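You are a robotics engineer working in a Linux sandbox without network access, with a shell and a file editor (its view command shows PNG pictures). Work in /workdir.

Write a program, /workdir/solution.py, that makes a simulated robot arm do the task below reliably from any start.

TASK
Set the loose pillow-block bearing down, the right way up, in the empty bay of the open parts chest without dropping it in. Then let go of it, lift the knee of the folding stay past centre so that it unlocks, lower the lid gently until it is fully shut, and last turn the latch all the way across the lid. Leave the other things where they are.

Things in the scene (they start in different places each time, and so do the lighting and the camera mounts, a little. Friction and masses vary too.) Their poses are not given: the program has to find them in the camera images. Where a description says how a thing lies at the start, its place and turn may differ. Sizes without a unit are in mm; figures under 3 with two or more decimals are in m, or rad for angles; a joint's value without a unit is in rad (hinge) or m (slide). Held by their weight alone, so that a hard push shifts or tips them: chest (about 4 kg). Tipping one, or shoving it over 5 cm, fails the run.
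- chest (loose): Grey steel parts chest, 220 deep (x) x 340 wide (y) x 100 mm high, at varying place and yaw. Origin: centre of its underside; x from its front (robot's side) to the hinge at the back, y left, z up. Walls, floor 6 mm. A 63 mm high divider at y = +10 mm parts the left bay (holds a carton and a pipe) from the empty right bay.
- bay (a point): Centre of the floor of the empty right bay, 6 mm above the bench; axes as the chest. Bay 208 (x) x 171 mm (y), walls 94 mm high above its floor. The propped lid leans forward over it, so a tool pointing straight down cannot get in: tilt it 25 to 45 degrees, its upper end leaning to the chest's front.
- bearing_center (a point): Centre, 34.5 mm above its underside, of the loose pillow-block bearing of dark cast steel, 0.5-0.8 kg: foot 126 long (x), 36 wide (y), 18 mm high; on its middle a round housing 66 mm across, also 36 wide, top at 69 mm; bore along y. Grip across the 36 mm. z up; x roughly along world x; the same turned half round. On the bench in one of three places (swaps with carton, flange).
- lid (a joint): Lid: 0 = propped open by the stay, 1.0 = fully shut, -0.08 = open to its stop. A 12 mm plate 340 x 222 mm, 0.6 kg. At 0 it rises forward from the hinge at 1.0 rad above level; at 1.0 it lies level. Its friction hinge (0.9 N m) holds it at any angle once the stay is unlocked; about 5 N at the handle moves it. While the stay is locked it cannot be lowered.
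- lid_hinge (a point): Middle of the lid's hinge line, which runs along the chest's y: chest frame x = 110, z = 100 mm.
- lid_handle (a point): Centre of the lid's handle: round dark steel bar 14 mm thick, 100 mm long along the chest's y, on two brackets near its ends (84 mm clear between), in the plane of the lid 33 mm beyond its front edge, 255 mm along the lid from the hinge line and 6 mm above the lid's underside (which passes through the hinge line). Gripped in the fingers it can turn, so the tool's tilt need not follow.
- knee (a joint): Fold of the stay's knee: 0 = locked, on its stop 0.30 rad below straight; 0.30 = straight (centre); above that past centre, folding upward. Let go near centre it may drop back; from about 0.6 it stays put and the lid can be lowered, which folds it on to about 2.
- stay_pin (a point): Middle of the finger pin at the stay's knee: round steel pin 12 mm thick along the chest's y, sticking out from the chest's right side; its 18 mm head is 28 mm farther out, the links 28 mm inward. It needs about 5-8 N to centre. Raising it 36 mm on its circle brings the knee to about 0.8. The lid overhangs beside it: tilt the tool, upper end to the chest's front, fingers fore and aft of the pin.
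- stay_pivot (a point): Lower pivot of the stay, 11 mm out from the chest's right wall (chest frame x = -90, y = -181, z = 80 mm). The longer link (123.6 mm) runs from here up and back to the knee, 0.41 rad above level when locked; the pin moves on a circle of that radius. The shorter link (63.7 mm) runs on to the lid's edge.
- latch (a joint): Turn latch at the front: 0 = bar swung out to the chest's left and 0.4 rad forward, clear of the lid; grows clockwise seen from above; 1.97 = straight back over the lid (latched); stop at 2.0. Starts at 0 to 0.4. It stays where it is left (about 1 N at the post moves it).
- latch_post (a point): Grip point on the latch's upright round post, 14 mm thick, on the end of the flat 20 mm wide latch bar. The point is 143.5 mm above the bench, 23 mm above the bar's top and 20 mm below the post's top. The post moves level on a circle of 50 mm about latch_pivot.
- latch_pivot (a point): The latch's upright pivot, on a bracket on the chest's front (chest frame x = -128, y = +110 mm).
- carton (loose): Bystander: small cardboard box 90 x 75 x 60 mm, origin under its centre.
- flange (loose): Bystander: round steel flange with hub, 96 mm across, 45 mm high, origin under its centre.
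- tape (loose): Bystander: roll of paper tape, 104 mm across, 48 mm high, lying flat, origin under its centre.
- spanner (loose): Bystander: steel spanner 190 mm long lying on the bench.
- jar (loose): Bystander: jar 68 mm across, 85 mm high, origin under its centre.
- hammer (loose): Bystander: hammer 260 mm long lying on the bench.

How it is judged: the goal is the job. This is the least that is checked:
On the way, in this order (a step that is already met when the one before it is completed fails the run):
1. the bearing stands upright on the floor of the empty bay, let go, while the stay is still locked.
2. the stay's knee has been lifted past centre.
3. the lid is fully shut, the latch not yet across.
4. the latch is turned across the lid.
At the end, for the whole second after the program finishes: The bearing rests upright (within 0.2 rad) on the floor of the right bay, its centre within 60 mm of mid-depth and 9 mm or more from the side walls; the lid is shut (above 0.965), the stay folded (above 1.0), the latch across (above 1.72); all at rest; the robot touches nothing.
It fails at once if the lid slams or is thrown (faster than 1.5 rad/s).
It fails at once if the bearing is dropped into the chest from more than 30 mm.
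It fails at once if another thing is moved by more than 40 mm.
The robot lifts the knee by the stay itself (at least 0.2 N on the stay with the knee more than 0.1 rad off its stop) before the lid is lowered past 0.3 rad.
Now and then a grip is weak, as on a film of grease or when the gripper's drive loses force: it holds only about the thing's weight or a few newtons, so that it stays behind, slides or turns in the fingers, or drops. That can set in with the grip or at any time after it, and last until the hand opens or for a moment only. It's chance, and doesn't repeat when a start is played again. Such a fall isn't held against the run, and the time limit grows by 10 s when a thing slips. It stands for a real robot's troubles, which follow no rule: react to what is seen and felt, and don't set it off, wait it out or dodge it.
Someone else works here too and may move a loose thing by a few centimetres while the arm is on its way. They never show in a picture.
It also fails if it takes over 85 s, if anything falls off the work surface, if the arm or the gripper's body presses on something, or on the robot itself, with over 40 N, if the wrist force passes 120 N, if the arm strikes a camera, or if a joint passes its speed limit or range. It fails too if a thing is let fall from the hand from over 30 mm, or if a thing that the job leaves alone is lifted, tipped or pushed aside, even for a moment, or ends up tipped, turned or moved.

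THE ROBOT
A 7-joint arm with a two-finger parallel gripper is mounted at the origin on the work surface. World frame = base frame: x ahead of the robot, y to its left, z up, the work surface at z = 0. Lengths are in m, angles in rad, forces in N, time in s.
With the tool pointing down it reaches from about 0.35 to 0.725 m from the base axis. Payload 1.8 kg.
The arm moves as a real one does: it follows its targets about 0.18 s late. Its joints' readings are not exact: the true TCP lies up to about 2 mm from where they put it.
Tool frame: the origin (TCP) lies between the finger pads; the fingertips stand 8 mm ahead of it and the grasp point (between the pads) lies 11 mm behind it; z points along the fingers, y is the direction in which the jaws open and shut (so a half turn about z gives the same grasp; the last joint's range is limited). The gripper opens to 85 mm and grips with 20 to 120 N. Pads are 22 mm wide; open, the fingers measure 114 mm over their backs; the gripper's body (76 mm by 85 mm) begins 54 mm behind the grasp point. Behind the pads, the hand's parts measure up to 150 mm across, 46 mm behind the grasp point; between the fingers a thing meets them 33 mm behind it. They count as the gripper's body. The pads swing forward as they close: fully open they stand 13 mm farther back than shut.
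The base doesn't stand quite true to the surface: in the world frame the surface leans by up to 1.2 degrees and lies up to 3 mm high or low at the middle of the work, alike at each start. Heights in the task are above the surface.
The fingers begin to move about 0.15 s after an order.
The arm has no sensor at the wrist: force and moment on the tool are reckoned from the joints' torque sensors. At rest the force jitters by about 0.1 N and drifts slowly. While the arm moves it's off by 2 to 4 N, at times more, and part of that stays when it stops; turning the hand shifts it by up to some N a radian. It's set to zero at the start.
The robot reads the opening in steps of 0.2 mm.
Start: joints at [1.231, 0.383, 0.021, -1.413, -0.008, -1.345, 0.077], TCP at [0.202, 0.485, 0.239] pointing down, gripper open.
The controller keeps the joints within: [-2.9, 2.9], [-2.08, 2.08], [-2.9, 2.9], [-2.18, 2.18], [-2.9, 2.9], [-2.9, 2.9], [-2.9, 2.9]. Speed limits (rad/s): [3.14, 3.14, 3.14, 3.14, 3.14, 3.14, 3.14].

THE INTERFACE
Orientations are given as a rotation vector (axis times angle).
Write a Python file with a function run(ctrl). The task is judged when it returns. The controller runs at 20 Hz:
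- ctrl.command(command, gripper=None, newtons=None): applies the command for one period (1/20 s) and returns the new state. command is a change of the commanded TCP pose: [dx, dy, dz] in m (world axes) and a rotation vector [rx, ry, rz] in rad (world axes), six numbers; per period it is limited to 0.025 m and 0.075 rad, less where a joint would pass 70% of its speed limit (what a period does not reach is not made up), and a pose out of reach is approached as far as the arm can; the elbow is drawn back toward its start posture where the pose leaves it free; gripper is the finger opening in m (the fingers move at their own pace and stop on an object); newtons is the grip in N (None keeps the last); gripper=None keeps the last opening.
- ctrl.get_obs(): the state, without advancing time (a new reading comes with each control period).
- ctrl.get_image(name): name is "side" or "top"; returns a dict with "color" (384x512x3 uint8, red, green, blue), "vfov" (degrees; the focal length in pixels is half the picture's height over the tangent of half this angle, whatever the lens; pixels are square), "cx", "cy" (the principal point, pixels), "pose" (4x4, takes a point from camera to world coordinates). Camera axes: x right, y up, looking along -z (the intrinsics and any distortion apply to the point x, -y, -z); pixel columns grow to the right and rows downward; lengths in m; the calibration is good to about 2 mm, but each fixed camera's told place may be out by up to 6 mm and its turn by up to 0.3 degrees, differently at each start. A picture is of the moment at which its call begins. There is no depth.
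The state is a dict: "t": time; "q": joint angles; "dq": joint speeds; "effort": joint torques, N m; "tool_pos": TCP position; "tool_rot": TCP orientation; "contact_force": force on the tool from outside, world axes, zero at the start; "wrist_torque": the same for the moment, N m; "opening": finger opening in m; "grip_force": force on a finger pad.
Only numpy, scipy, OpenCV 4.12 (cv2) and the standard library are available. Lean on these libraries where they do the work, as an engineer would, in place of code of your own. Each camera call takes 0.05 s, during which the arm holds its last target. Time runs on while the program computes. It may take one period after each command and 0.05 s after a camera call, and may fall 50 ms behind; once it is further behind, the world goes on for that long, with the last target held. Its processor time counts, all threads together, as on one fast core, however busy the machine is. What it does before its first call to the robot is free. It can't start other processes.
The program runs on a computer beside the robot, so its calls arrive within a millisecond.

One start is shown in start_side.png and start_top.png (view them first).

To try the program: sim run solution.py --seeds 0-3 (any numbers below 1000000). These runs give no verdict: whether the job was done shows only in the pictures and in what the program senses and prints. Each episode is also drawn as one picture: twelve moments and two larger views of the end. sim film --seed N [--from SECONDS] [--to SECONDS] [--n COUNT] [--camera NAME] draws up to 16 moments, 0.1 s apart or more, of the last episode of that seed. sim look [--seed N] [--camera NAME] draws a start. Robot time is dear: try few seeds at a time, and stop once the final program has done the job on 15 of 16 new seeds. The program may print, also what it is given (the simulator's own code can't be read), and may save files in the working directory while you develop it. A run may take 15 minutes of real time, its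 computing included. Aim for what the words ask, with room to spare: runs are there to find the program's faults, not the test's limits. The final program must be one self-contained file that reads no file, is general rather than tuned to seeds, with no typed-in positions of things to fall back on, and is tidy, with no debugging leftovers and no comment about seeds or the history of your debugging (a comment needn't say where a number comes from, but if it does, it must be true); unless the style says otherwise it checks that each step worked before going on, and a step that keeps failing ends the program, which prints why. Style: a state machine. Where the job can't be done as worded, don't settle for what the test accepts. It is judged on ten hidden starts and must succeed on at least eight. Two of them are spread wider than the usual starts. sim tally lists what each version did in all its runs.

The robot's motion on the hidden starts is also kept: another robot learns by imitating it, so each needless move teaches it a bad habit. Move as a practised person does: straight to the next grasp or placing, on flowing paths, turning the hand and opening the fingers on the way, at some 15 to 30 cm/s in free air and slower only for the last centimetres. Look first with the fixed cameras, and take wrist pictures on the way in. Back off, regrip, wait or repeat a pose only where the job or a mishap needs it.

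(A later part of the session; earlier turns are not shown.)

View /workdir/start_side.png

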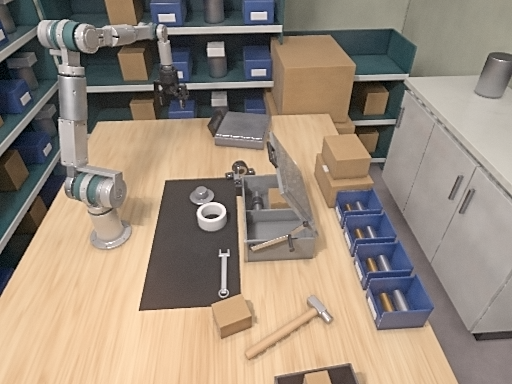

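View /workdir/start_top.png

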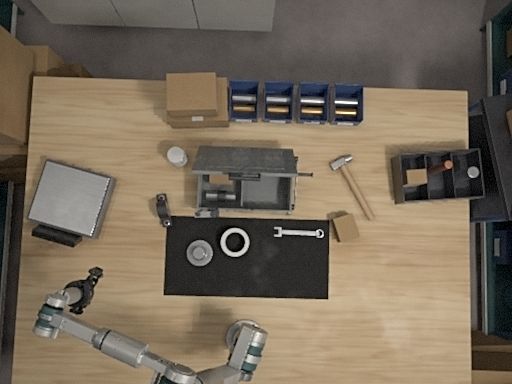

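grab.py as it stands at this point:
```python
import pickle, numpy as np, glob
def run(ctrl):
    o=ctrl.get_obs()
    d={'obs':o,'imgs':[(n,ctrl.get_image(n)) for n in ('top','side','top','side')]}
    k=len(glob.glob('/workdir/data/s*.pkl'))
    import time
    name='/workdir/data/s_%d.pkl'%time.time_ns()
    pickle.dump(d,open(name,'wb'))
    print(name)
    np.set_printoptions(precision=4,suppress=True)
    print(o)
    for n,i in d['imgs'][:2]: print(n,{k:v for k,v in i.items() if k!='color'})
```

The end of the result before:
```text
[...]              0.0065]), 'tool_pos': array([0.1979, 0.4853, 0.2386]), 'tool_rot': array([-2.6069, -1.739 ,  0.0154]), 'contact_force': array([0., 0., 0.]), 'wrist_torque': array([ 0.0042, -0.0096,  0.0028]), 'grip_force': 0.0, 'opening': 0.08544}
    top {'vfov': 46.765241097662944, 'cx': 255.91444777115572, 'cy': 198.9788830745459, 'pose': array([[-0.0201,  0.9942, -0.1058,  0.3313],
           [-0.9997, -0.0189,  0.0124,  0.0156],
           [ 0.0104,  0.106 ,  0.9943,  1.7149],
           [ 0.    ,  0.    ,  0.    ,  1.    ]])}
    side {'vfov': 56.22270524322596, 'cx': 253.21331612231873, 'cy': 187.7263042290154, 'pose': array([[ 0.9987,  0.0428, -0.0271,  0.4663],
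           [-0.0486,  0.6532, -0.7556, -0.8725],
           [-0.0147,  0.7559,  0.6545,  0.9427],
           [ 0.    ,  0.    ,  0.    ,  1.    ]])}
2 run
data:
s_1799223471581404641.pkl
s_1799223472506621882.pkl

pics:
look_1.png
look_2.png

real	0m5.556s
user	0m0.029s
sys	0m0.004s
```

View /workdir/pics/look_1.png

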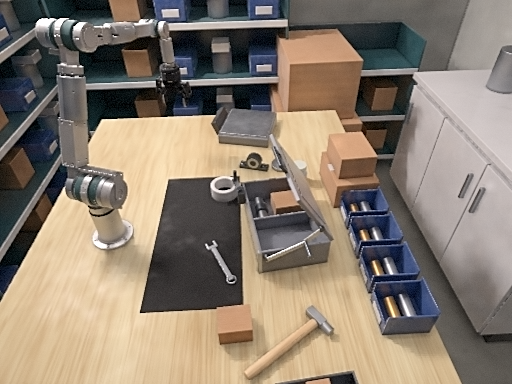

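```bash
cd /workdir; mv data/s_1799223472506621882.pkl data/0.pkl; mv data/s_1799223471581404641.pkl data/1.pkl; sed -i '/print(o)/,$d' grab.py; sim run grab.py --seeds 2-23 > log.txt; python3 - <<'E'
import re,os,pickle,cv2,numpy as np
t=open('log.txt').read()
for s,f in re.findall(r'seed (\d+):.*?(/workdir/data/s_\d+.pkl)',t,re.S): os.rename(f,f'data/{s}.pkl')
for name,(a,b,c,d),sc in (('top',(110,310,120,400),1.7),('side',(110,350,130,380),1.7)):
  for part in (0,1):
    T=[]
    for s in range(part*12,part*12+12):
        D=pickle.load(open(f'data/{s}.pkl','rb'))
        im=dict(D['imgs'])[name]['color'][a:b,c:d,::-1]
        im=cv2.resize(im,None,fx=sc,fy=sc,interpolation=cv2.INTER_CUBIC)
        cv2.putText(im,str(s),(5,20),0,.7,(0,0,255),2);T.append(im)
    cv2.imwrite(f'm_{name}{part}.png',np.vstack([np.hstack(T[i:i+4]) for i in (0,4,8)]))
E
```

View /workdir/m_top0.png

View /workdir/m_top1.png

View /workdir/m_side0.png

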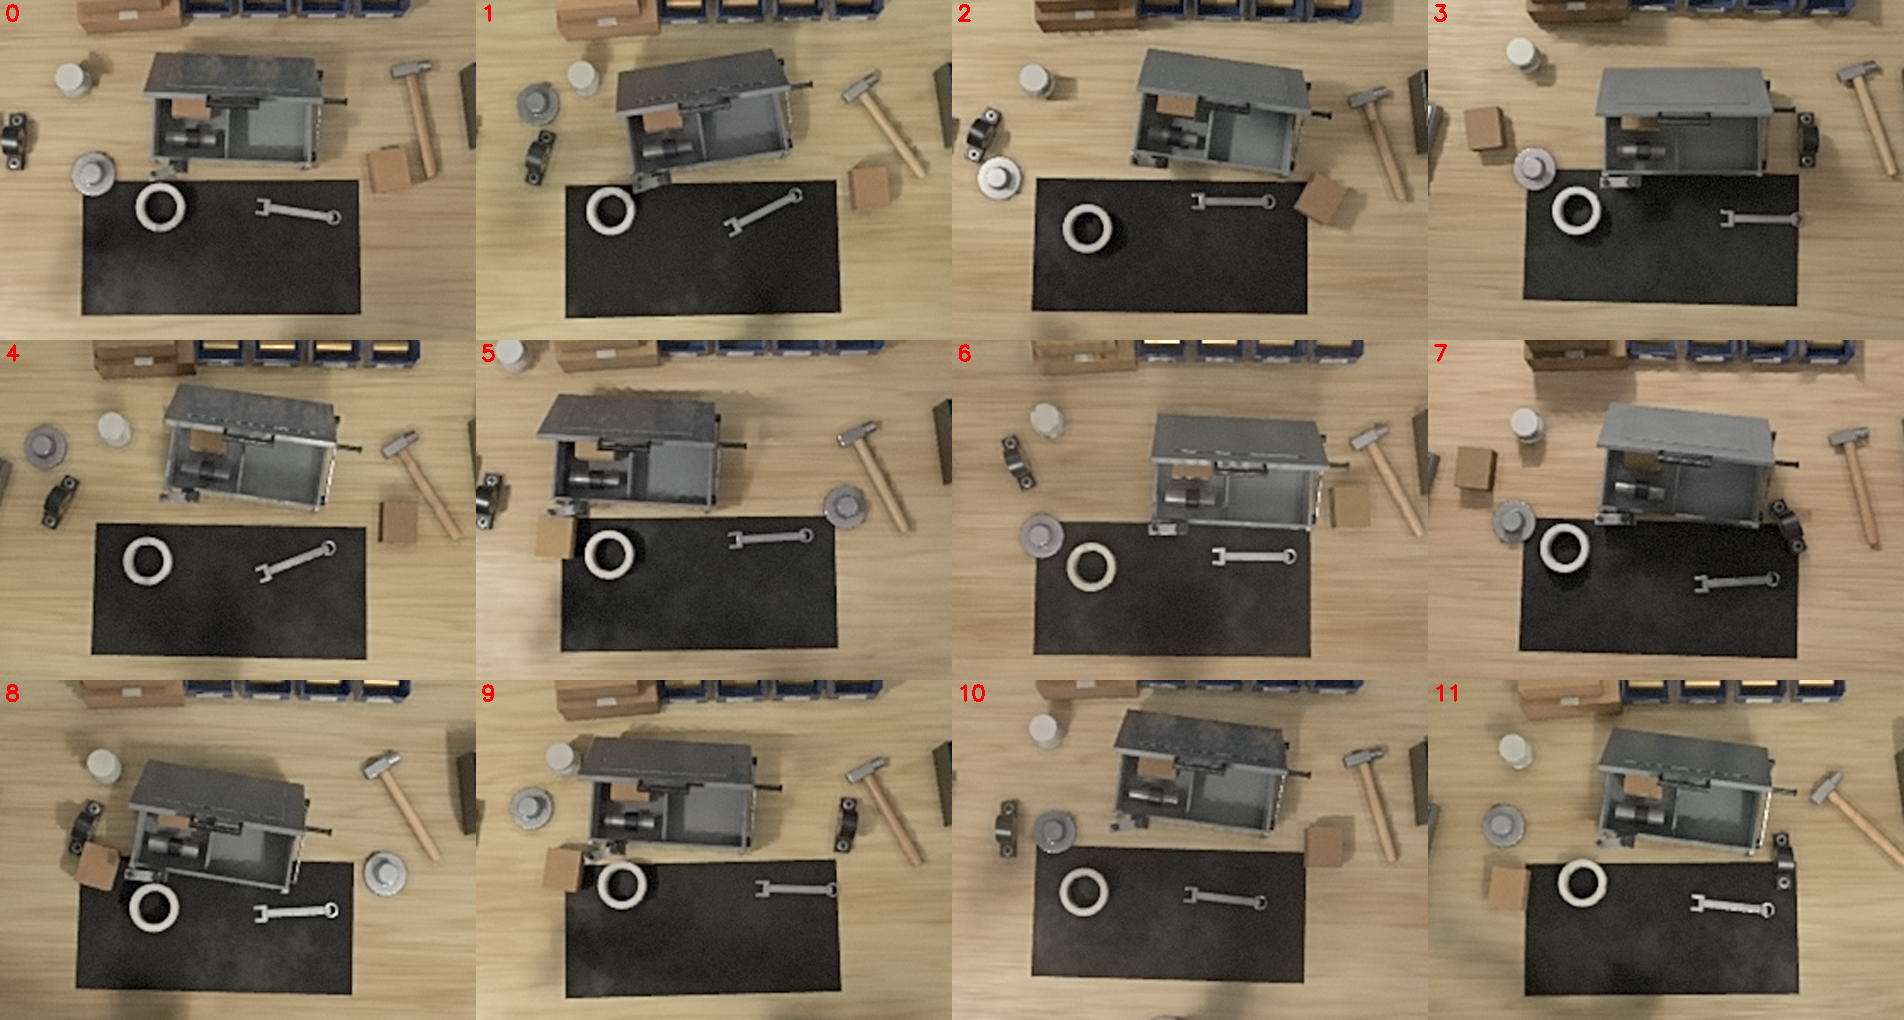

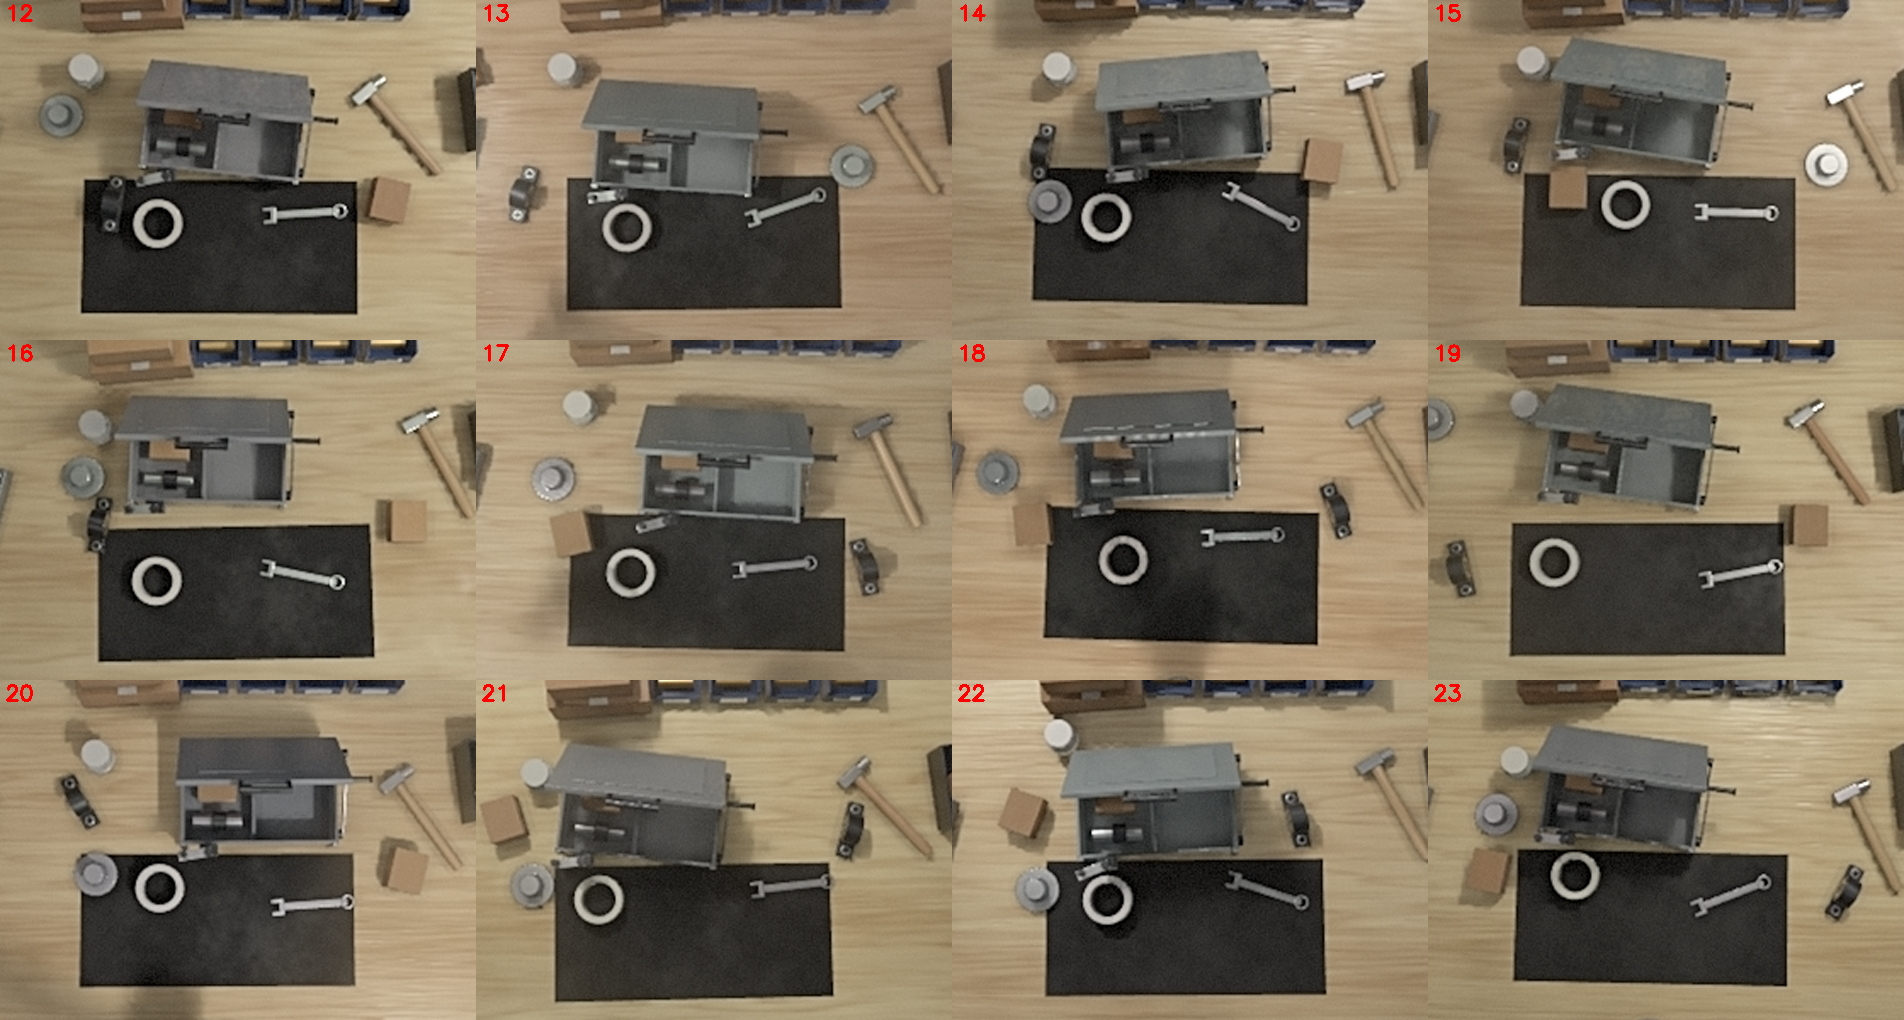

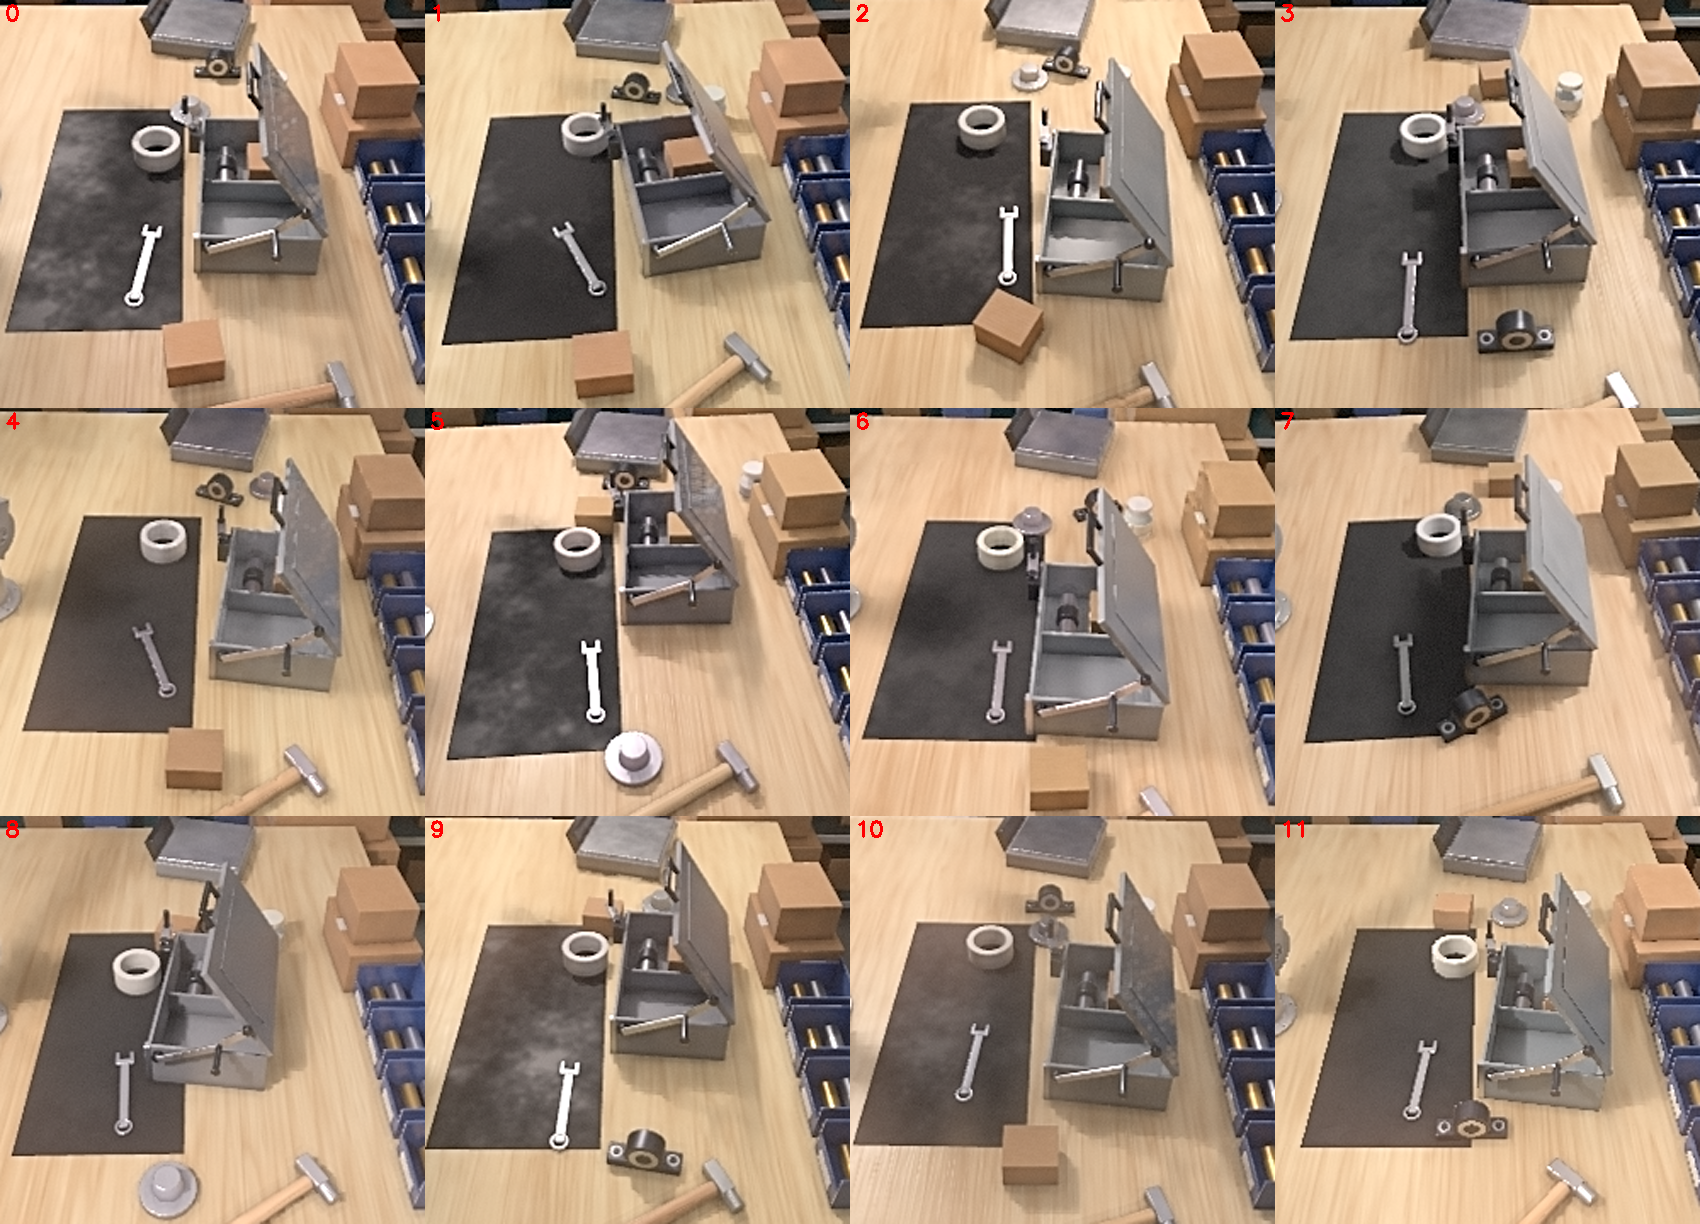

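```bash
cd /workdir; cat > util.py <<'E'
import pickle,cv2,numpy as np
def load(s):
    D=pickle.load(open(f'/workdir/data/{s}.pkl','rb'))
    return D['imgs']
E
python3 - <<'E'
from util import *
def crop(s,name,cx,cy,r,sc):
    ims=[i['color'].astype(float) for n,i in load(s) if n==name]
    im=(255*(ims[0]/255)**.7).astype(np.uint8)[cy-r:cy+r,cx-r:cx+r,::-1]
    return cv2.resize(im,None,fx=sc,fy=sc,interpolation=cv2.INTER_CUBIC)
def t(s,x,y): return crop(s,'top',int(120+(x%476)/1.7),int(110+(y%340)/1.7),28,8)
def sd(s,x,y): return crop(s,'side',int(130+(x%425)/1.7),int(110+(y%408)/1.7),28,8)
cv2.imwrite('z1.png',np.vstack([np.hstack([t(12,125,200),t(7,1785,525),t(9,847,825),t(8,110,850)]),np.hstack([sd(3,1515,335),sd(7,1470,712),sd(10,1050,920),sd(9,612,915)]),np.hstack([t(1,650,180),t(6,1165,525),sd(6,1035,560),sd(1,612,130)])]))
for s in range(3):
    i=[i['color'].astype(float) for n,i in load(s) if n=='top']; print(np.std(i[0]-i[1]))
a=load(0)
cv2.imwrite('z2.png',np.hstack([cv2.resize(a[k][1]['color'][:,:,::-1],None,fx=2,fy=2,interpolation=cv2.INTER_CUBIC) for k in (0,1)]))
E
```

View /workdir/z1.png

View /workdir/z2.png

```text
3.48676369694552
3.4641076701842204
3.6929861777735993
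```

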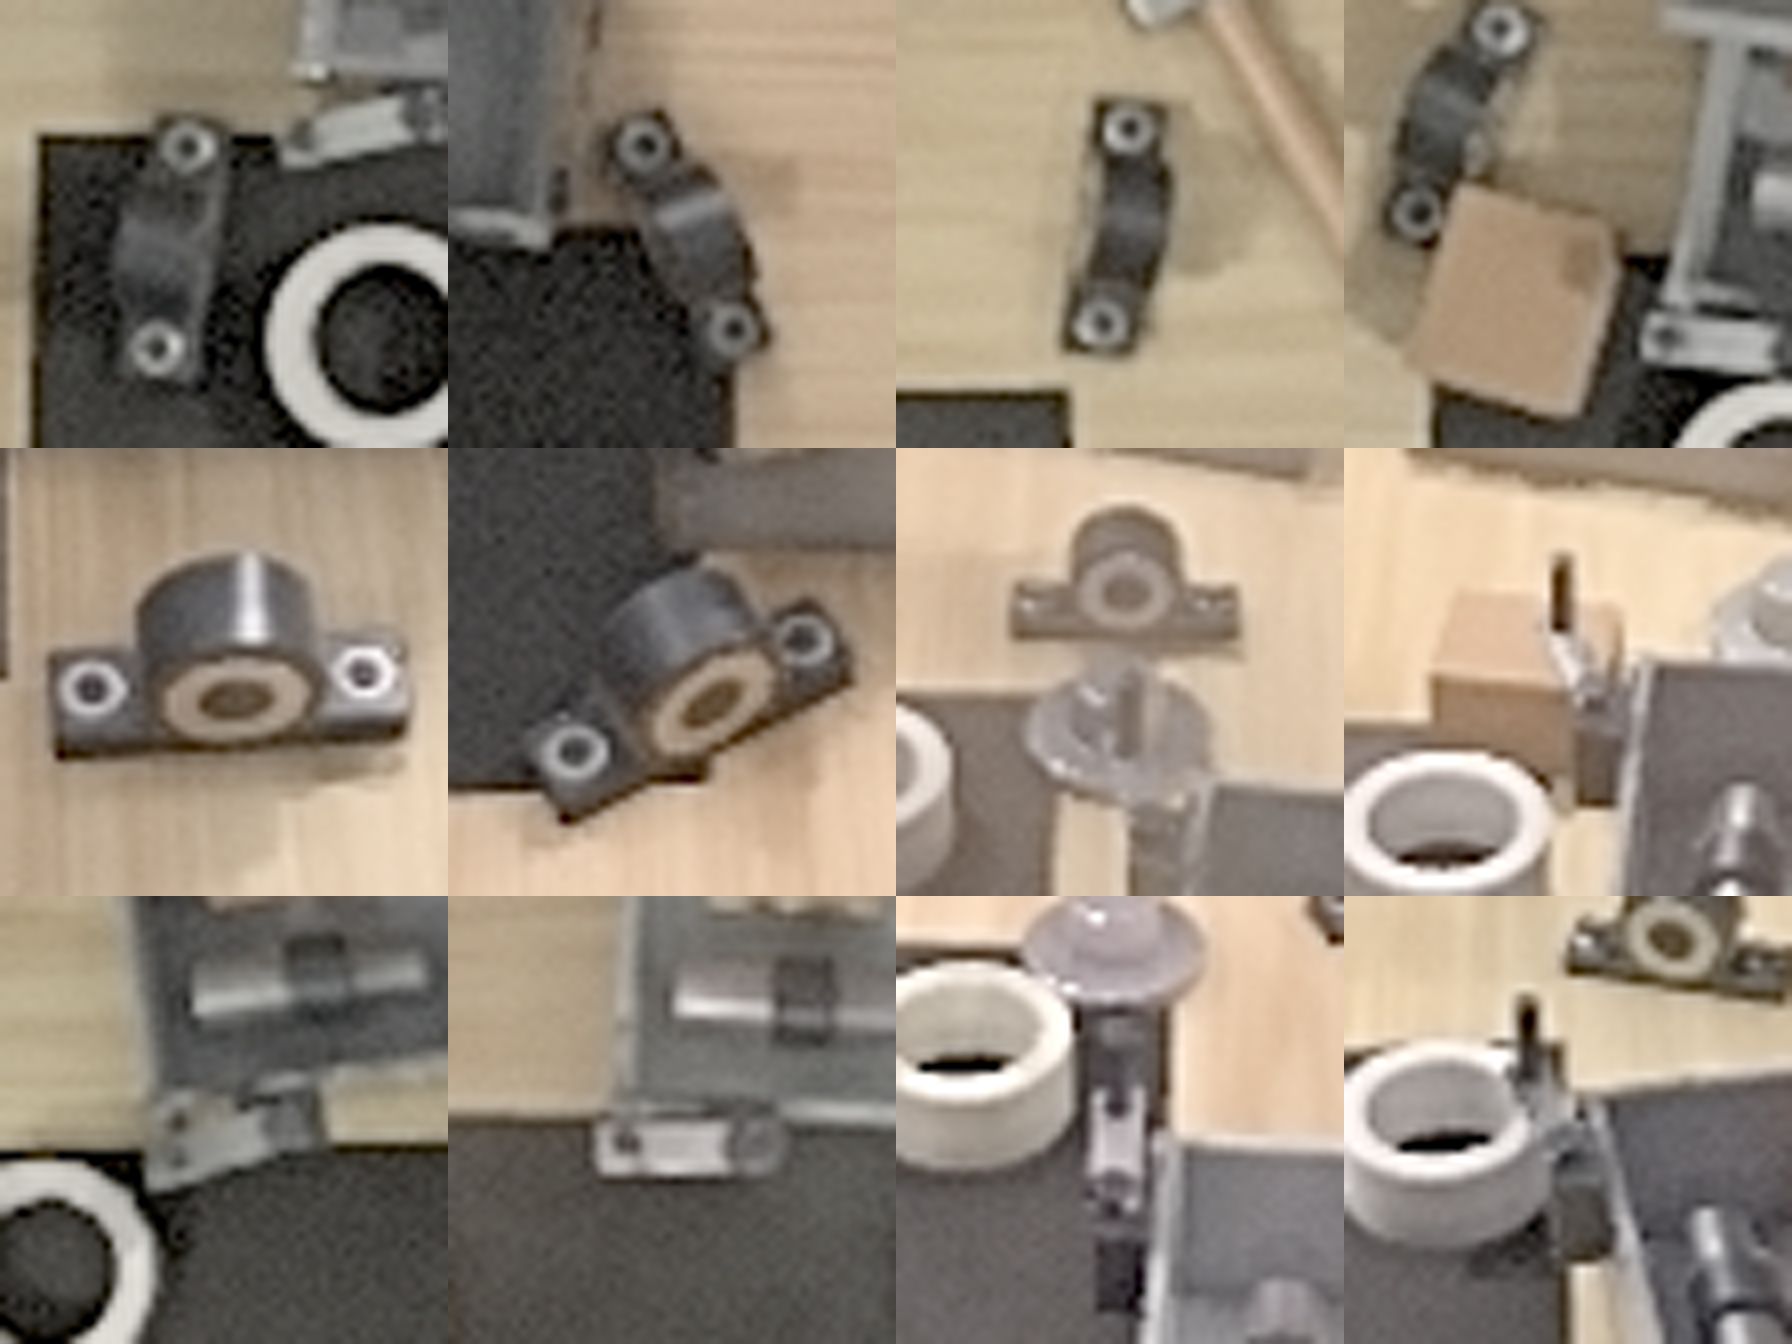

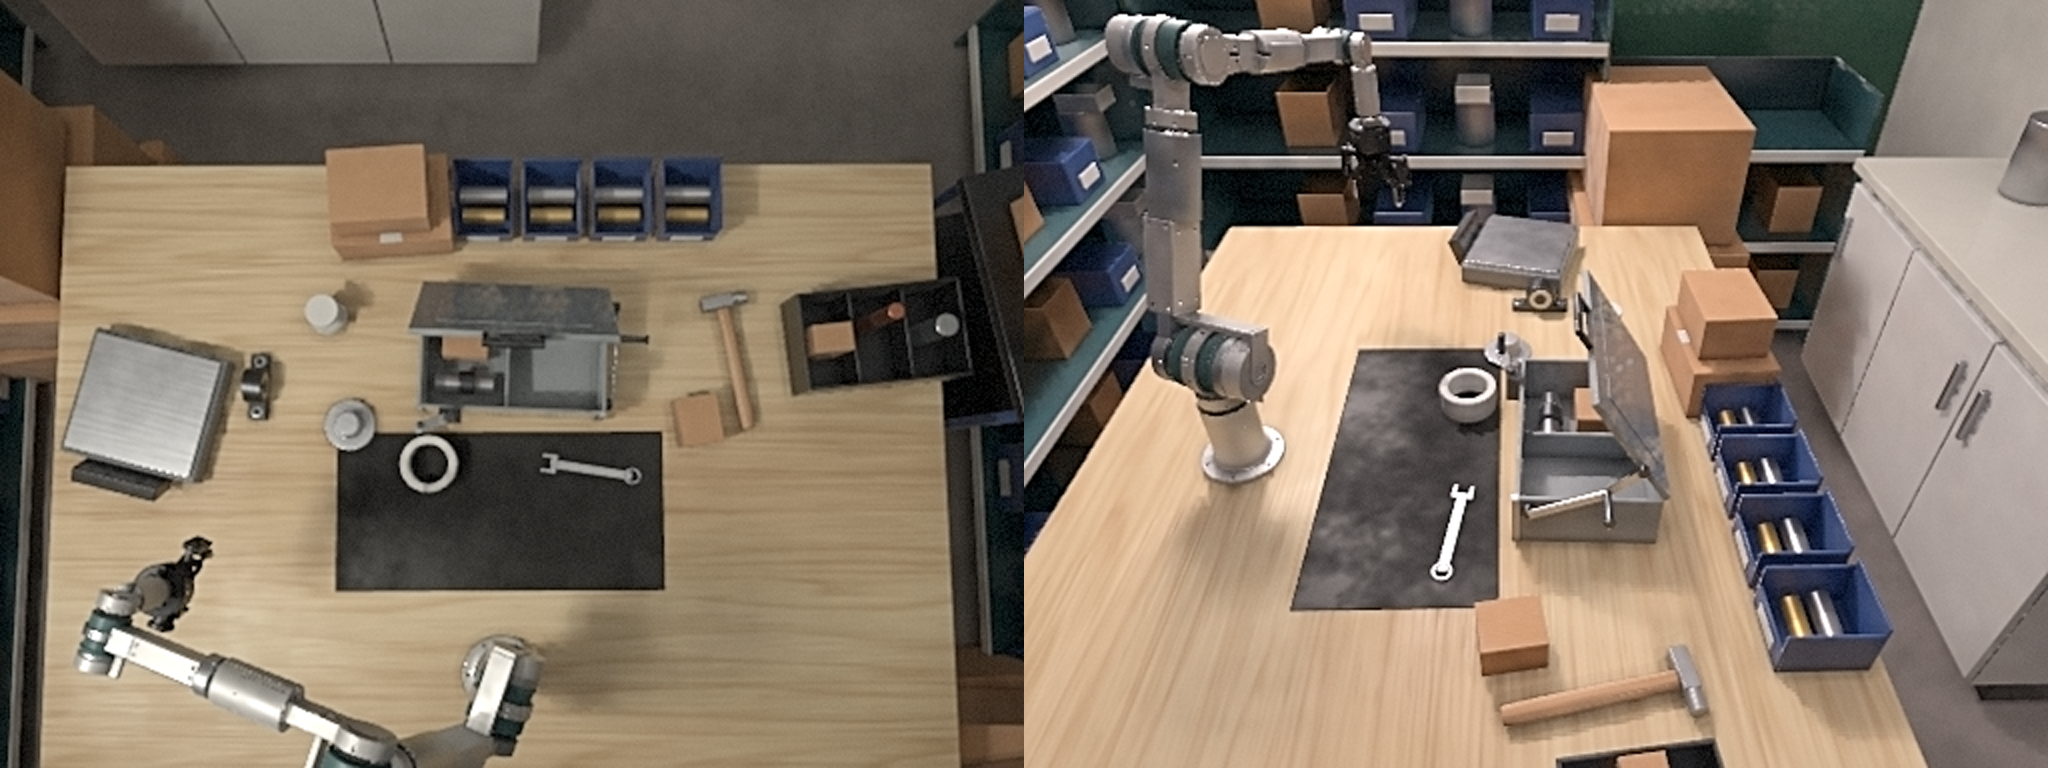

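```bash
cd /workdir; cat > kin.py <<'E'
import pickle, numpy as np
from scipy.spatial.transform import Rotation as Rot
def run(ctrl):
    o=ctrl.get_obs(); p=o['tool_pos'].copy(); R=Rot.from_rotvec(o['tool_rot']); L=[]; I=[]
    def go(p1,R1,T,g=None):
        nonlocal p,R
        p0,R0=p.copy(),R; w=(R1*R0.inv()).as_rotvec(); n=int(T*20)
        for k in range(1,n+1+10):
            s=min(k/n,1); s=s*s*(3-2*s)
            pn=p0+s*(np.array(p1)-p0); Rn=Rot.from_rotvec(s*w)*R0
            o=ctrl.command(np.r_[pn-p,(Rn*R.inv()).as_rotvec()],g); p,R=pn,Rn
            L.append((p.copy(),R.as_rotvec(),o,g))
        I.append((o,ctrl.get_image('top'),ctrl.get_image('side')))
    D=Rot.from_matrix([[1,0,0],[0,-1,0],[0,0,-1]])
    def ori(yaw,tilt,spin): return Rot.from_euler('z',yaw)*Rot.from_euler('y',-tilt)*Rot.from_euler('z',spin)*D
    go([.42,.35,.22],ori(-.3,.6,0),2,.06)
    go([.40,.2,.25],ori(.3,.6,0),1.5,.036)
    go([.42,-.25,.25],ori(0,.6,np.pi/2),2.5,.014)
    go([.38,0,.2],ori(0,.6,np.pi/2),1.5,0)
    go([.38,0,.2],ori(0,0,np.pi/4),1.5,.085)
    pickle.dump((L,I),open('/workdir/data/kin.pkl','wb'))
E
sim run kin.py --seeds 0; python3 - <<'E'
import pickle,numpy as np,cv2
np.set_printoptions(precision=3,suppress=True,linewidth=200)
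L,I=pickle.load(open('data/kin.pkl','rb'))
for p,r,o,g in L[::3]: print('%.2f'%o['t'],p,(o['tool_pos']-p)*1000,o['q'],o['contact_force'].round(1),'%.4f %.1f'%(o['opening'],o['grip_force']))
cv2.imwrite('z1.png',np.vstack([np.hstack([i[k]['color'][:,50:430,::-1] for i in I]) for k in (1,2)]))
E
```

View /workdir/z1.png

```text
seed 0: ran (13.3 s)
  peaks (forces smoothed over 0.04 s; joint_speed as a share of its limit): {'wrist_N': 1.86, 'joint_speed': 0.66}
seed 0 drawn, picture: /workdir/pics/film_25_0.png
1 run
0.05 [0.198 0.485 0.239] [-0.759  0.386  0.027] [ 1.229  0.383  0.026 -1.414  0.004 -1.348  0.076] [ 0.1 -0.1 -0.1] 0.0854 0.0
0.20 [0.204 0.481 0.238] [-4.724  4.188  1.334] [ 1.229  0.382  0.023 -1.414  0.001 -1.344  0.081] [-2.  -0.1 -0.8] 0.0798 0.0
0.35 [0.216 0.474 0.237] [-8.198  9.091  3.041] [ 1.234  0.374  0.008 -1.426 -0.012 -1.323  0.111] [-1.8 -0.7  0.1] 0.0605 0.0
0.50 [0.233 0.464 0.236] [-14.595  11.433   3.102] [ 1.244  0.361 -0.019 -1.454 -0.029 -1.291  0.172] [-0.7 -0.2 -1. ] 0.0600 0.0
0.65 [0.253 0.452 0.234] [-19.44   14.368   3.423] [ 1.258  0.344 -0.055 -1.492 -0.055 -1.244  0.264] [0.6 0.4 0.8] 0.0600 0.0
0.80 [0.276 0.438 0.232] [-22.98   16.507   3.563] [ 1.278  0.328 -0.101 -1.534 -0.094 -1.188  0.387] [0.8 1.  0.5] 0.0600 0.0
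0.95 [0.301 0.423 0.23 ] [-25.246  17.823   3.494] [ 1.301  0.317 -0.152 -1.577 -0.144 -1.131  0.535] [ 2.  -1.5  1. ] 0.0600 0.0
1.10 [0.326 0.408 0.228] [-26.289  18.328   3.279] [ 1.328  0.315 -0.207 -1.615 -0.201 -1.078  0.702] [ 2.7 -1.6  0.6] 0.0600 0.0
1.25 [0.35  0.393 0.226] [-25.649  17.9     5.127] [ 1.354  0.319 -0.264 -1.645 -0.263 -1.033  0.876] [ 3.6 -3.5  2.4] 0.0600 0.0
1.40 [0.372 0.379 0.224] [-24.392  16.951   4.551] [ 1.376  0.337 -0.32  -1.665 -0.32  -0.998  1.047] [ 3.7 -1.9  1. ] 0.0600 0.0
1.55 [0.391 0.367 0.222] [-21.495  15.153   3.833] [ 1.393  0.363 -0.372 -1.675 -0.368 -0.973  1.205] [ 3.5 -4.6  2.4] 0.0600 0.0
1.70 [0.407 0.358 0.221] [-17.254  12.461   3.038] [ 1.402  0.393 -0.414 -1.676 -0.405 -0.959  1.339] [ 3.4 -5.2  2.7] 0.0600 0.0
1.85 [0.416 0.352 0.22 ] [-12.503   7.436   0.748] [ 1.404  0.421 -0.446 -1.676 -0.429 -0.951  1.444] [ 4.8 -6.   2.9] 0.0600 0.0
2.00 [0.42 0.35 0.22] [-6.977  3.064 -1.021] [ 1.403  0.441 -0.463 -1.674 -0.445 -0.949  1.513] [ 4.5 -5.5  2.3] 0.0600 0.0
2.15 [0.42 0.35 0.22] [-0.858  0.6   -0.317] [ 1.399  0.449 -0.466 -1.671 -0.461 -0.949  1.543] [ 3.7 -5.6  1.3] 0.0600 0.0
2.30 [0.42 0.35 0.22] [ 3.197 -1.54   0.92 ] [ 1.393  0.451 -0.465 -1.67  -0.473 -0.949  1.553] [ 2.7 -5.6  2.3] 0.0600 0.0
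2.45 [0.42 0.35 0.22] [ 3.788 -0.637  0.49 ] [ 1.388  0.451 -0.456 -1.67  -0.48  -0.949  1.557] [ 2.8 -5.9  2.3] 0.0600 0.0
2.70 [0.42  0.348 0.22 ] [ 4.568  2.048 -0.482] [ 1.38   0.451 -0.445 -1.67  -0.489 -0.952  1.561] [ 3.6 -6.4  2.1] 0.0600 0.0
2.85 [0.419 0.339 0.222] [ 6.259 10.892 -0.597] [ 1.377  0.44  -0.44  -1.68  -0.498 -0.94   1.558] [ 3.6 -6.3  2.4] 0.0469 0.0
3.00 [0.416 0.324 0.225] [ 6.751 16.033 -1.987] [ 1.374  0.408 -0.439 -1.72  -0.516 -0.915  1.536] [ 5.  -5.4  2.6] 0.0360 0.0
3.15 [0.414 0.304 0.229] [ 6.987 21.151 -2.811] [ 1.37   0.356 -0.439 -1.779 -0.543 -0.873  1.495] [ 5.1 -6.1  2. ] 0.0360 0.0
3.30 [0.411 0.282 0.234] [ 7.025 24.183 -3.189] [ 1.362  0.29  -0.442 -1.85  -0.574 -0.822  1.433] [ 3.8 -4.6  3. ] 0.0360 0.0
3.45 [0.408 0.26  0.238] [ 7.602 24.974 -2.949] [ 1.347  0.214 -0.448 -1.923 -0.601 -0.765  1.349] [ 3.  -4.3  3.9] 0.0360 0.0
3.60 [0.405 0.239 0.242] [ 7.757 23.714 -2.495] [ 1.326  0.137 -0.457 -1.989 -0.615 -0.711  1.242] [ 3.4 -4.2  2.3] 0.0360 0.0
3.75 [0.403 0.221 0.246] [ 7.893 20.351 -1.425] [ 1.303  0.066 -0.471 -2.04  -0.611 -0.665  1.114] [ 3.6 -2.9  1.7] 0.0360 0.0
3.90 [0.401 0.207 0.249] [ 7.367 14.614 -0.54 ] [ 1.286  0.007 -0.492 -2.075 -0.587 -0.632  0.984] [ 3.4 -3.4  3.2] 0.0360 0.0
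4.05 [0.4  0.2  0.25] [8.092 3.205 0.761] [ 1.276 -0.035 -0.522 -2.094 -0.558 -0.611  0.874] [ 3.1 -1.9  3.3] 0.0360 0.0
4.20 [0.4  0.2  0.25] [ 6.834 -3.246  1.972] [ 1.273 -0.057 -0.536 -2.103 -0.537 -0.601  0.81 ] [ 3.4 -1.8  3.5] 0.0360 0.0
4.35 [0.4  0.2  0.25] [ 5.458 -2.946  1.543] [ 1.272 -0.061 -0.538 -2.105 -0.526 -0.596  0.795] [ 3.9 -2.5  2.7] 0.0360 0.0
4.50 [0.4  0.2  0.25] [ 4.955 -2.537  1.039] [ 1.272 -0.061 -0.538 -2.106 -0.522 -0.594  0.794] [ 4.2 -2.8  3. ] 0.0360 0.0
4.75 [0.4   0.199 0.25 ] [ 4.399 -0.985  0.833] [ 1.272 -0.061 -0.536 -2.106 -0.52  -0.593  0.794] [ 3.9 -3.2  3.2] 0.0360 0.0
4.90 [0.4   0.192 0.25 ] [3.604 6.676 0.591] [ 1.272 -0.062 -0.536 -2.107 -0.519 -0.593  0.789] [ 3.8 -2.7  2.6] 0.0301 0.0
5.05 [0.401 0.176 0.25 ] [ 2.098 18.749  0.844] [ 1.276 -0.071 -0.545 -2.111 -0.516 -0.593  0.752] [ 3.1 -1.6  3.1] 0.0141 0.0
5.20 [0.402 0.153 0.25 ] [ 2.166 26.517  1.051] [ 1.275 -0.089 -0.569 -2.118 -0.512 -0.597  0.678] [ 1.7 -2.5  3.7] 0.0141 0.0
5.35 [0.403 0.125 0.25 ] [ 2.375 32.934  1.309] [ 1.275 -0.115 -0.608 -2.127 -0.508 -0.605  0.569] [ 2.5 -0.6  3.4] 0.0141 0.0
5.50 [0.405 0.091 0.25 ] [ 2.609 37.83   1.555] [ 1.279 -0.149 -0.662 -2.135 -0.507 -0.616  0.433] [ 2.6 -1.3  2.2] 0.0141 0.0
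5.65 [0.406 0.054 0.25 ] [ 2.536 42.057  1.748] [ 1.292 -0.189 -0.729 -2.14  -0.515 -0.632  0.28 ] [ 1.4 -0.7  2.8] 0.0141 0.0
5.80 [0.408 0.015 0.25 ] [ 2.54  45.46   2.119] [ 1.295 -0.234 -0.795 -2.141 -0.524 -0.65   0.105] [1.2 0.9 1.9] 0.0141 0.0
5.95 [ 0.41  -0.025  0.25 ] [ 0.708 45.987 -0.31 ] [ 1.285 -0.278 -0.861 -2.141 -0.53  -0.666 -0.089] [ 1.9 -0.4  1.3] 0.0141 0.0
6.10 [ 0.412 -0.065  0.25 ] [ 0.321 46.259 -1.075] [ 1.283 -0.321 -0.934 -2.13  -0.545 -0.683 -0.284] [0.5 2.4 0.6] 0.0141 0.0
6.25 [ 0.414 -0.104  0.25 ] [ 0.296 44.408 -1.134] [ 1.289 -0.368 -1.01  -2.112 -0.573 -0.706 -0.469] [-0.2  1.1  0.6] 0.0141 0.0
6.40 [ 0.415 -0.141  0.25 ] [ 0.26  41.899 -1.277] [ 1.3   -0.421 -1.079 -2.088 -0.611 -0.732 -0.639] [-0.4  0.6  1. ] 0.0141 0.0
6.55 [ 0.417 -0.175  0.25 ] [ 0.375 38.484 -1.541] [ 1.312 -0.476 -1.137 -2.06  -0.652 -0.761 -0.796] [-1.9  1.2  0.1] 0.0141 0.0
6.70 [ 0.418 -0.203  0.25 ] [ 0.566 33.653 -1.897] [ 1.32  -0.528 -1.183 -2.029 -0.691 -0.789 -0.938] [-1.   2.6 -0.8] 0.0141 0.0
6.85 [ 0.419 -0.226  0.25 ] [ 0.815 27.389 -2.272] [ 1.326 -0.573 -1.219 -1.999 -0.723 -0.813 -1.064] [-2.3  1.9 -1.6] 0.0141 0.0
7.00 [ 0.42  -0.242  0.25 ] [ 1.1   19.713 -2.629] [ 1.33  -0.608 -1.247 -1.971 -0.746 -0.832 -1.167] [-3.5  1.4 -1.7] 0.0141 0.0
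7.15 [ 0.42  -0.249  0.25 ] [ 1.346 10.534 -2.933] [ 1.332 -0.63  -1.267 -1.95  -0.759 -0.843 -1.243] [-3.6  1.3 -0.5] 0.0141 0.0
7.30 [ 0.42 -0.25  0.25] [ 1.792  2.11  -2.755] [ 1.334 -0.637 -1.28  -1.937 -0.76  -0.847 -1.287] [-2.3  0.9 -2.3] 0.0141 0.0
7.45 [ 0.42 -0.25  0.25] [ 2.317 -0.593 -2.021] [ 1.335 -0.634 -1.288 -1.93  -0.753 -0.845 -1.305] [-2.4  0.3 -2.5] 0.0141 0.0
7.60 [ 0.42 -0.25  0.25] [ 3.418 -0.548 -0.526] [ 1.336 -0.624 -1.294 -1.927 -0.743 -0.838 -1.315] [-1.9  0.9 -2.3] 0.0141 0.0
7.85 [ 0.42  -0.249  0.25 ] [ 4.22  -1.075  0.561] [ 1.336 -0.61  -1.303 -1.925 -0.729 -0.828 -1.327] [-1.8  1.1 -2.7] 0.0141 0.0
8.00 [ 0.418 -0.238  0.248] [  7.034 -11.182   4.161] [ 1.336 -0.602 -1.305 -1.925 -0.722 -0.821 -1.328] [-2.3  0.7 -2.2] 0.0080 0.0
8.15 [ 0.414 -0.216  0.243] [  8.224 -24.656   5.738] [ 1.326 -0.58  -1.3   -1.948 -0.71  -0.798 -1.313] [-2.1 -0.1 -1.3] 0.0000 0.0
8.30 [ 0.41  -0.185  0.237] [  9.622 -33.122   7.802] [ 1.307 -0.541 -1.275 -1.994 -0.694 -0.757 -1.279] [-3.3 -0.7 -0.5] 0.0000 0.0
8.45 [ 0.404 -0.15   0.23 ] [ 10.976 -39.308   9.817] [ 1.279 -0.486 -1.234 -2.053 -0.672 -0.701 -1.231] [-2.9 -0.2 -0.4] 0.0000 0.0
8.60 [ 0.398 -0.113  0.223] [ 11.74  -41.769  11.192] [ 1.234 -0.415 -1.171 -2.117 -0.635 -0.633 -1.183] [-2.5 -1.7 -1.9] 0.0000 0.0
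8.75 [ 0.392 -0.076  0.215] [ 10.731 -43.785  14.948] [ 1.11  -0.304 -1.067 -2.159 -0.477 -0.548 -1.268] [-2.2  0.6 -2. ] 0.0000 0.0
8.90 [ 0.387 -0.044  0.209] [ 10.085 -59.719  21.548] [ 0.841 -0.212 -0.87  -2.172 -0.247 -0.502 -1.469] [-3.5  0.6 -1.5] 0.0000 0.0
9.05 [ 0.383 -0.019  0.204] [ 18.788 -65.747  23.682] [ 0.696 -0.166 -0.723 -2.175 -0.159 -0.495 -1.518] [-4.4 -1.4 -2.2] 0.0000 0.0
9.20 [ 0.381 -0.003  0.201] [ 26.826 -62.245  26.772] [ 0.729 -0.157 -0.699 -2.175 -0.197 -0.498 -1.426] [-3.2 -0.9 -0.7] 0.0000 0.0
9.35 [0.38 0.   0.2 ] [ 30.998 -48.1    27.909] [ 0.79  -0.155 -0.701 -2.175 -0.243 -0.505 -1.34 ] [-1.6  0.2 -1.4] 0.0000 0.0
9.50 [0.38 0.   0.2 ] [ 31.473 -43.932  27.727] [ 0.812 -0.154 -0.706 -2.176 -0.262 -0.508 -1.31 ] [-2.6 -0.  -2.2] 0.0000 0.0
9.65 [0.38 0.   0.2 ] [ 30.809 -44.51   27.841] [ 0.816 -0.157 -0.709 -2.177 -0.267 -0.51  -1.305] [-2.8 -0.6 -1.7] 0.0000 0.0
9.80 [0.38 0.   0.2 ] [ 30.51  -45.096  28.432] [ 0.816 -0.161 -0.71  -2.177 -0.268 -0.511 -1.305] [-2.6 -0.5 -2. ] 0.0000 0.0
10.05 [0.38 0.   0.2 ] [ 29.862 -45.47   28.437] [ 0.816 -0.162 -0.71  -2.177 -0.268 -0.513 -1.304] [-2.7 -0.2 -1.4] 0.0000 0.0
10.20 [0.38 0.   0.2 ] [ 27.679 -45.998  26.511] [ 0.815 -0.153 -0.71  -2.168 -0.256 -0.535 -1.289] [-2.2  0.1 -1.1] 0.0208 0.0
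10.35 [0.38 0.   0.2 ] [ 28.745 -45.733  27.473] [ 0.812 -0.124 -0.71  -2.131 -0.224 -0.585 -1.26 ] [-2.5 -0.5 -0.6] 0.0432 0.0
10.50 [0.38 0.   0.2 ] [ 28.995 -45.293  27.55 ] [ 0.805 -0.076 -0.715 -2.077 -0.167 -0.661 -1.226] [-2.4  1.2 -1. ] 0.0653 0.0
10.65 [0.38 0.   0.2 ] [ 29.008 -45.611  27.636] [ 0.783 -0.011 -0.723 -2.006 -0.089 -0.756 -1.196] [-1.4  0.2 -0.1] 0.0845 0.0
10.80 [0.38 0.   0.2 ] [ 29.364 -45.207  27.746] [ 0.731  0.061 -0.713 -1.928 -0.009 -0.862 -1.165] [-1.2  0.  -0.2] 0.0850 0.0
10.95 [0.38 0.   0.2 ] [ 29.67  -42.454  27.684] [ 0.668  0.129 -0.693 -1.852  0.063 -0.971 -1.127] [-0.4  0.5 -1.2] 0.0850 0.0
11.10 [0.38 0.   0.2 ] [ 29.761 -42.751  27.586] [ 0.596  0.188 -0.667 -1.783  0.117 -1.072 -1.082] [-0.4 -0.8 -1.4] 0.0850 0.0
11.25 [0.38 0.   0.2 ] [ 29.693 -44.619  27.46 ] [ 0.528  0.233 -0.639 -1.728  0.153 -1.154 -1.037] [-0.1 -0.5 -1.6] 0.0850 0.0
11.40 [0.38 0.   0.2 ] [ 29.839 -44.207  27.335] [ 0.479  0.26  -0.611 -1.692  0.174 -1.211 -1.   ] [-0.  -0.3 -1. ] 0.0850 0.0
11.55 [0.38 0.   0.2 ] [ 29.961 -44.975  28.   ] [ 0.446  0.268 -0.587 -1.677  0.177 -1.236 -0.98 ] [ 0.9  0.1 -1.4] 0.0850 0.0
11.70 [0.38 0.   0.2 ] [ 30.28  -44.628  27.255] [ 0.425  0.267 -0.563 -1.676  0.173 -1.242 -0.968] [ 0.9 -0.2 -1.5] 0.0850 0.0
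11.85 [0.38 0.   0.2 ] [ 31.205 -45.185  28.564] [ 0.406  0.259 -0.539 -1.676  0.163 -1.242 -0.96 ] [ 1.2 -0.5 -1.6] 0.0850 0.0
```

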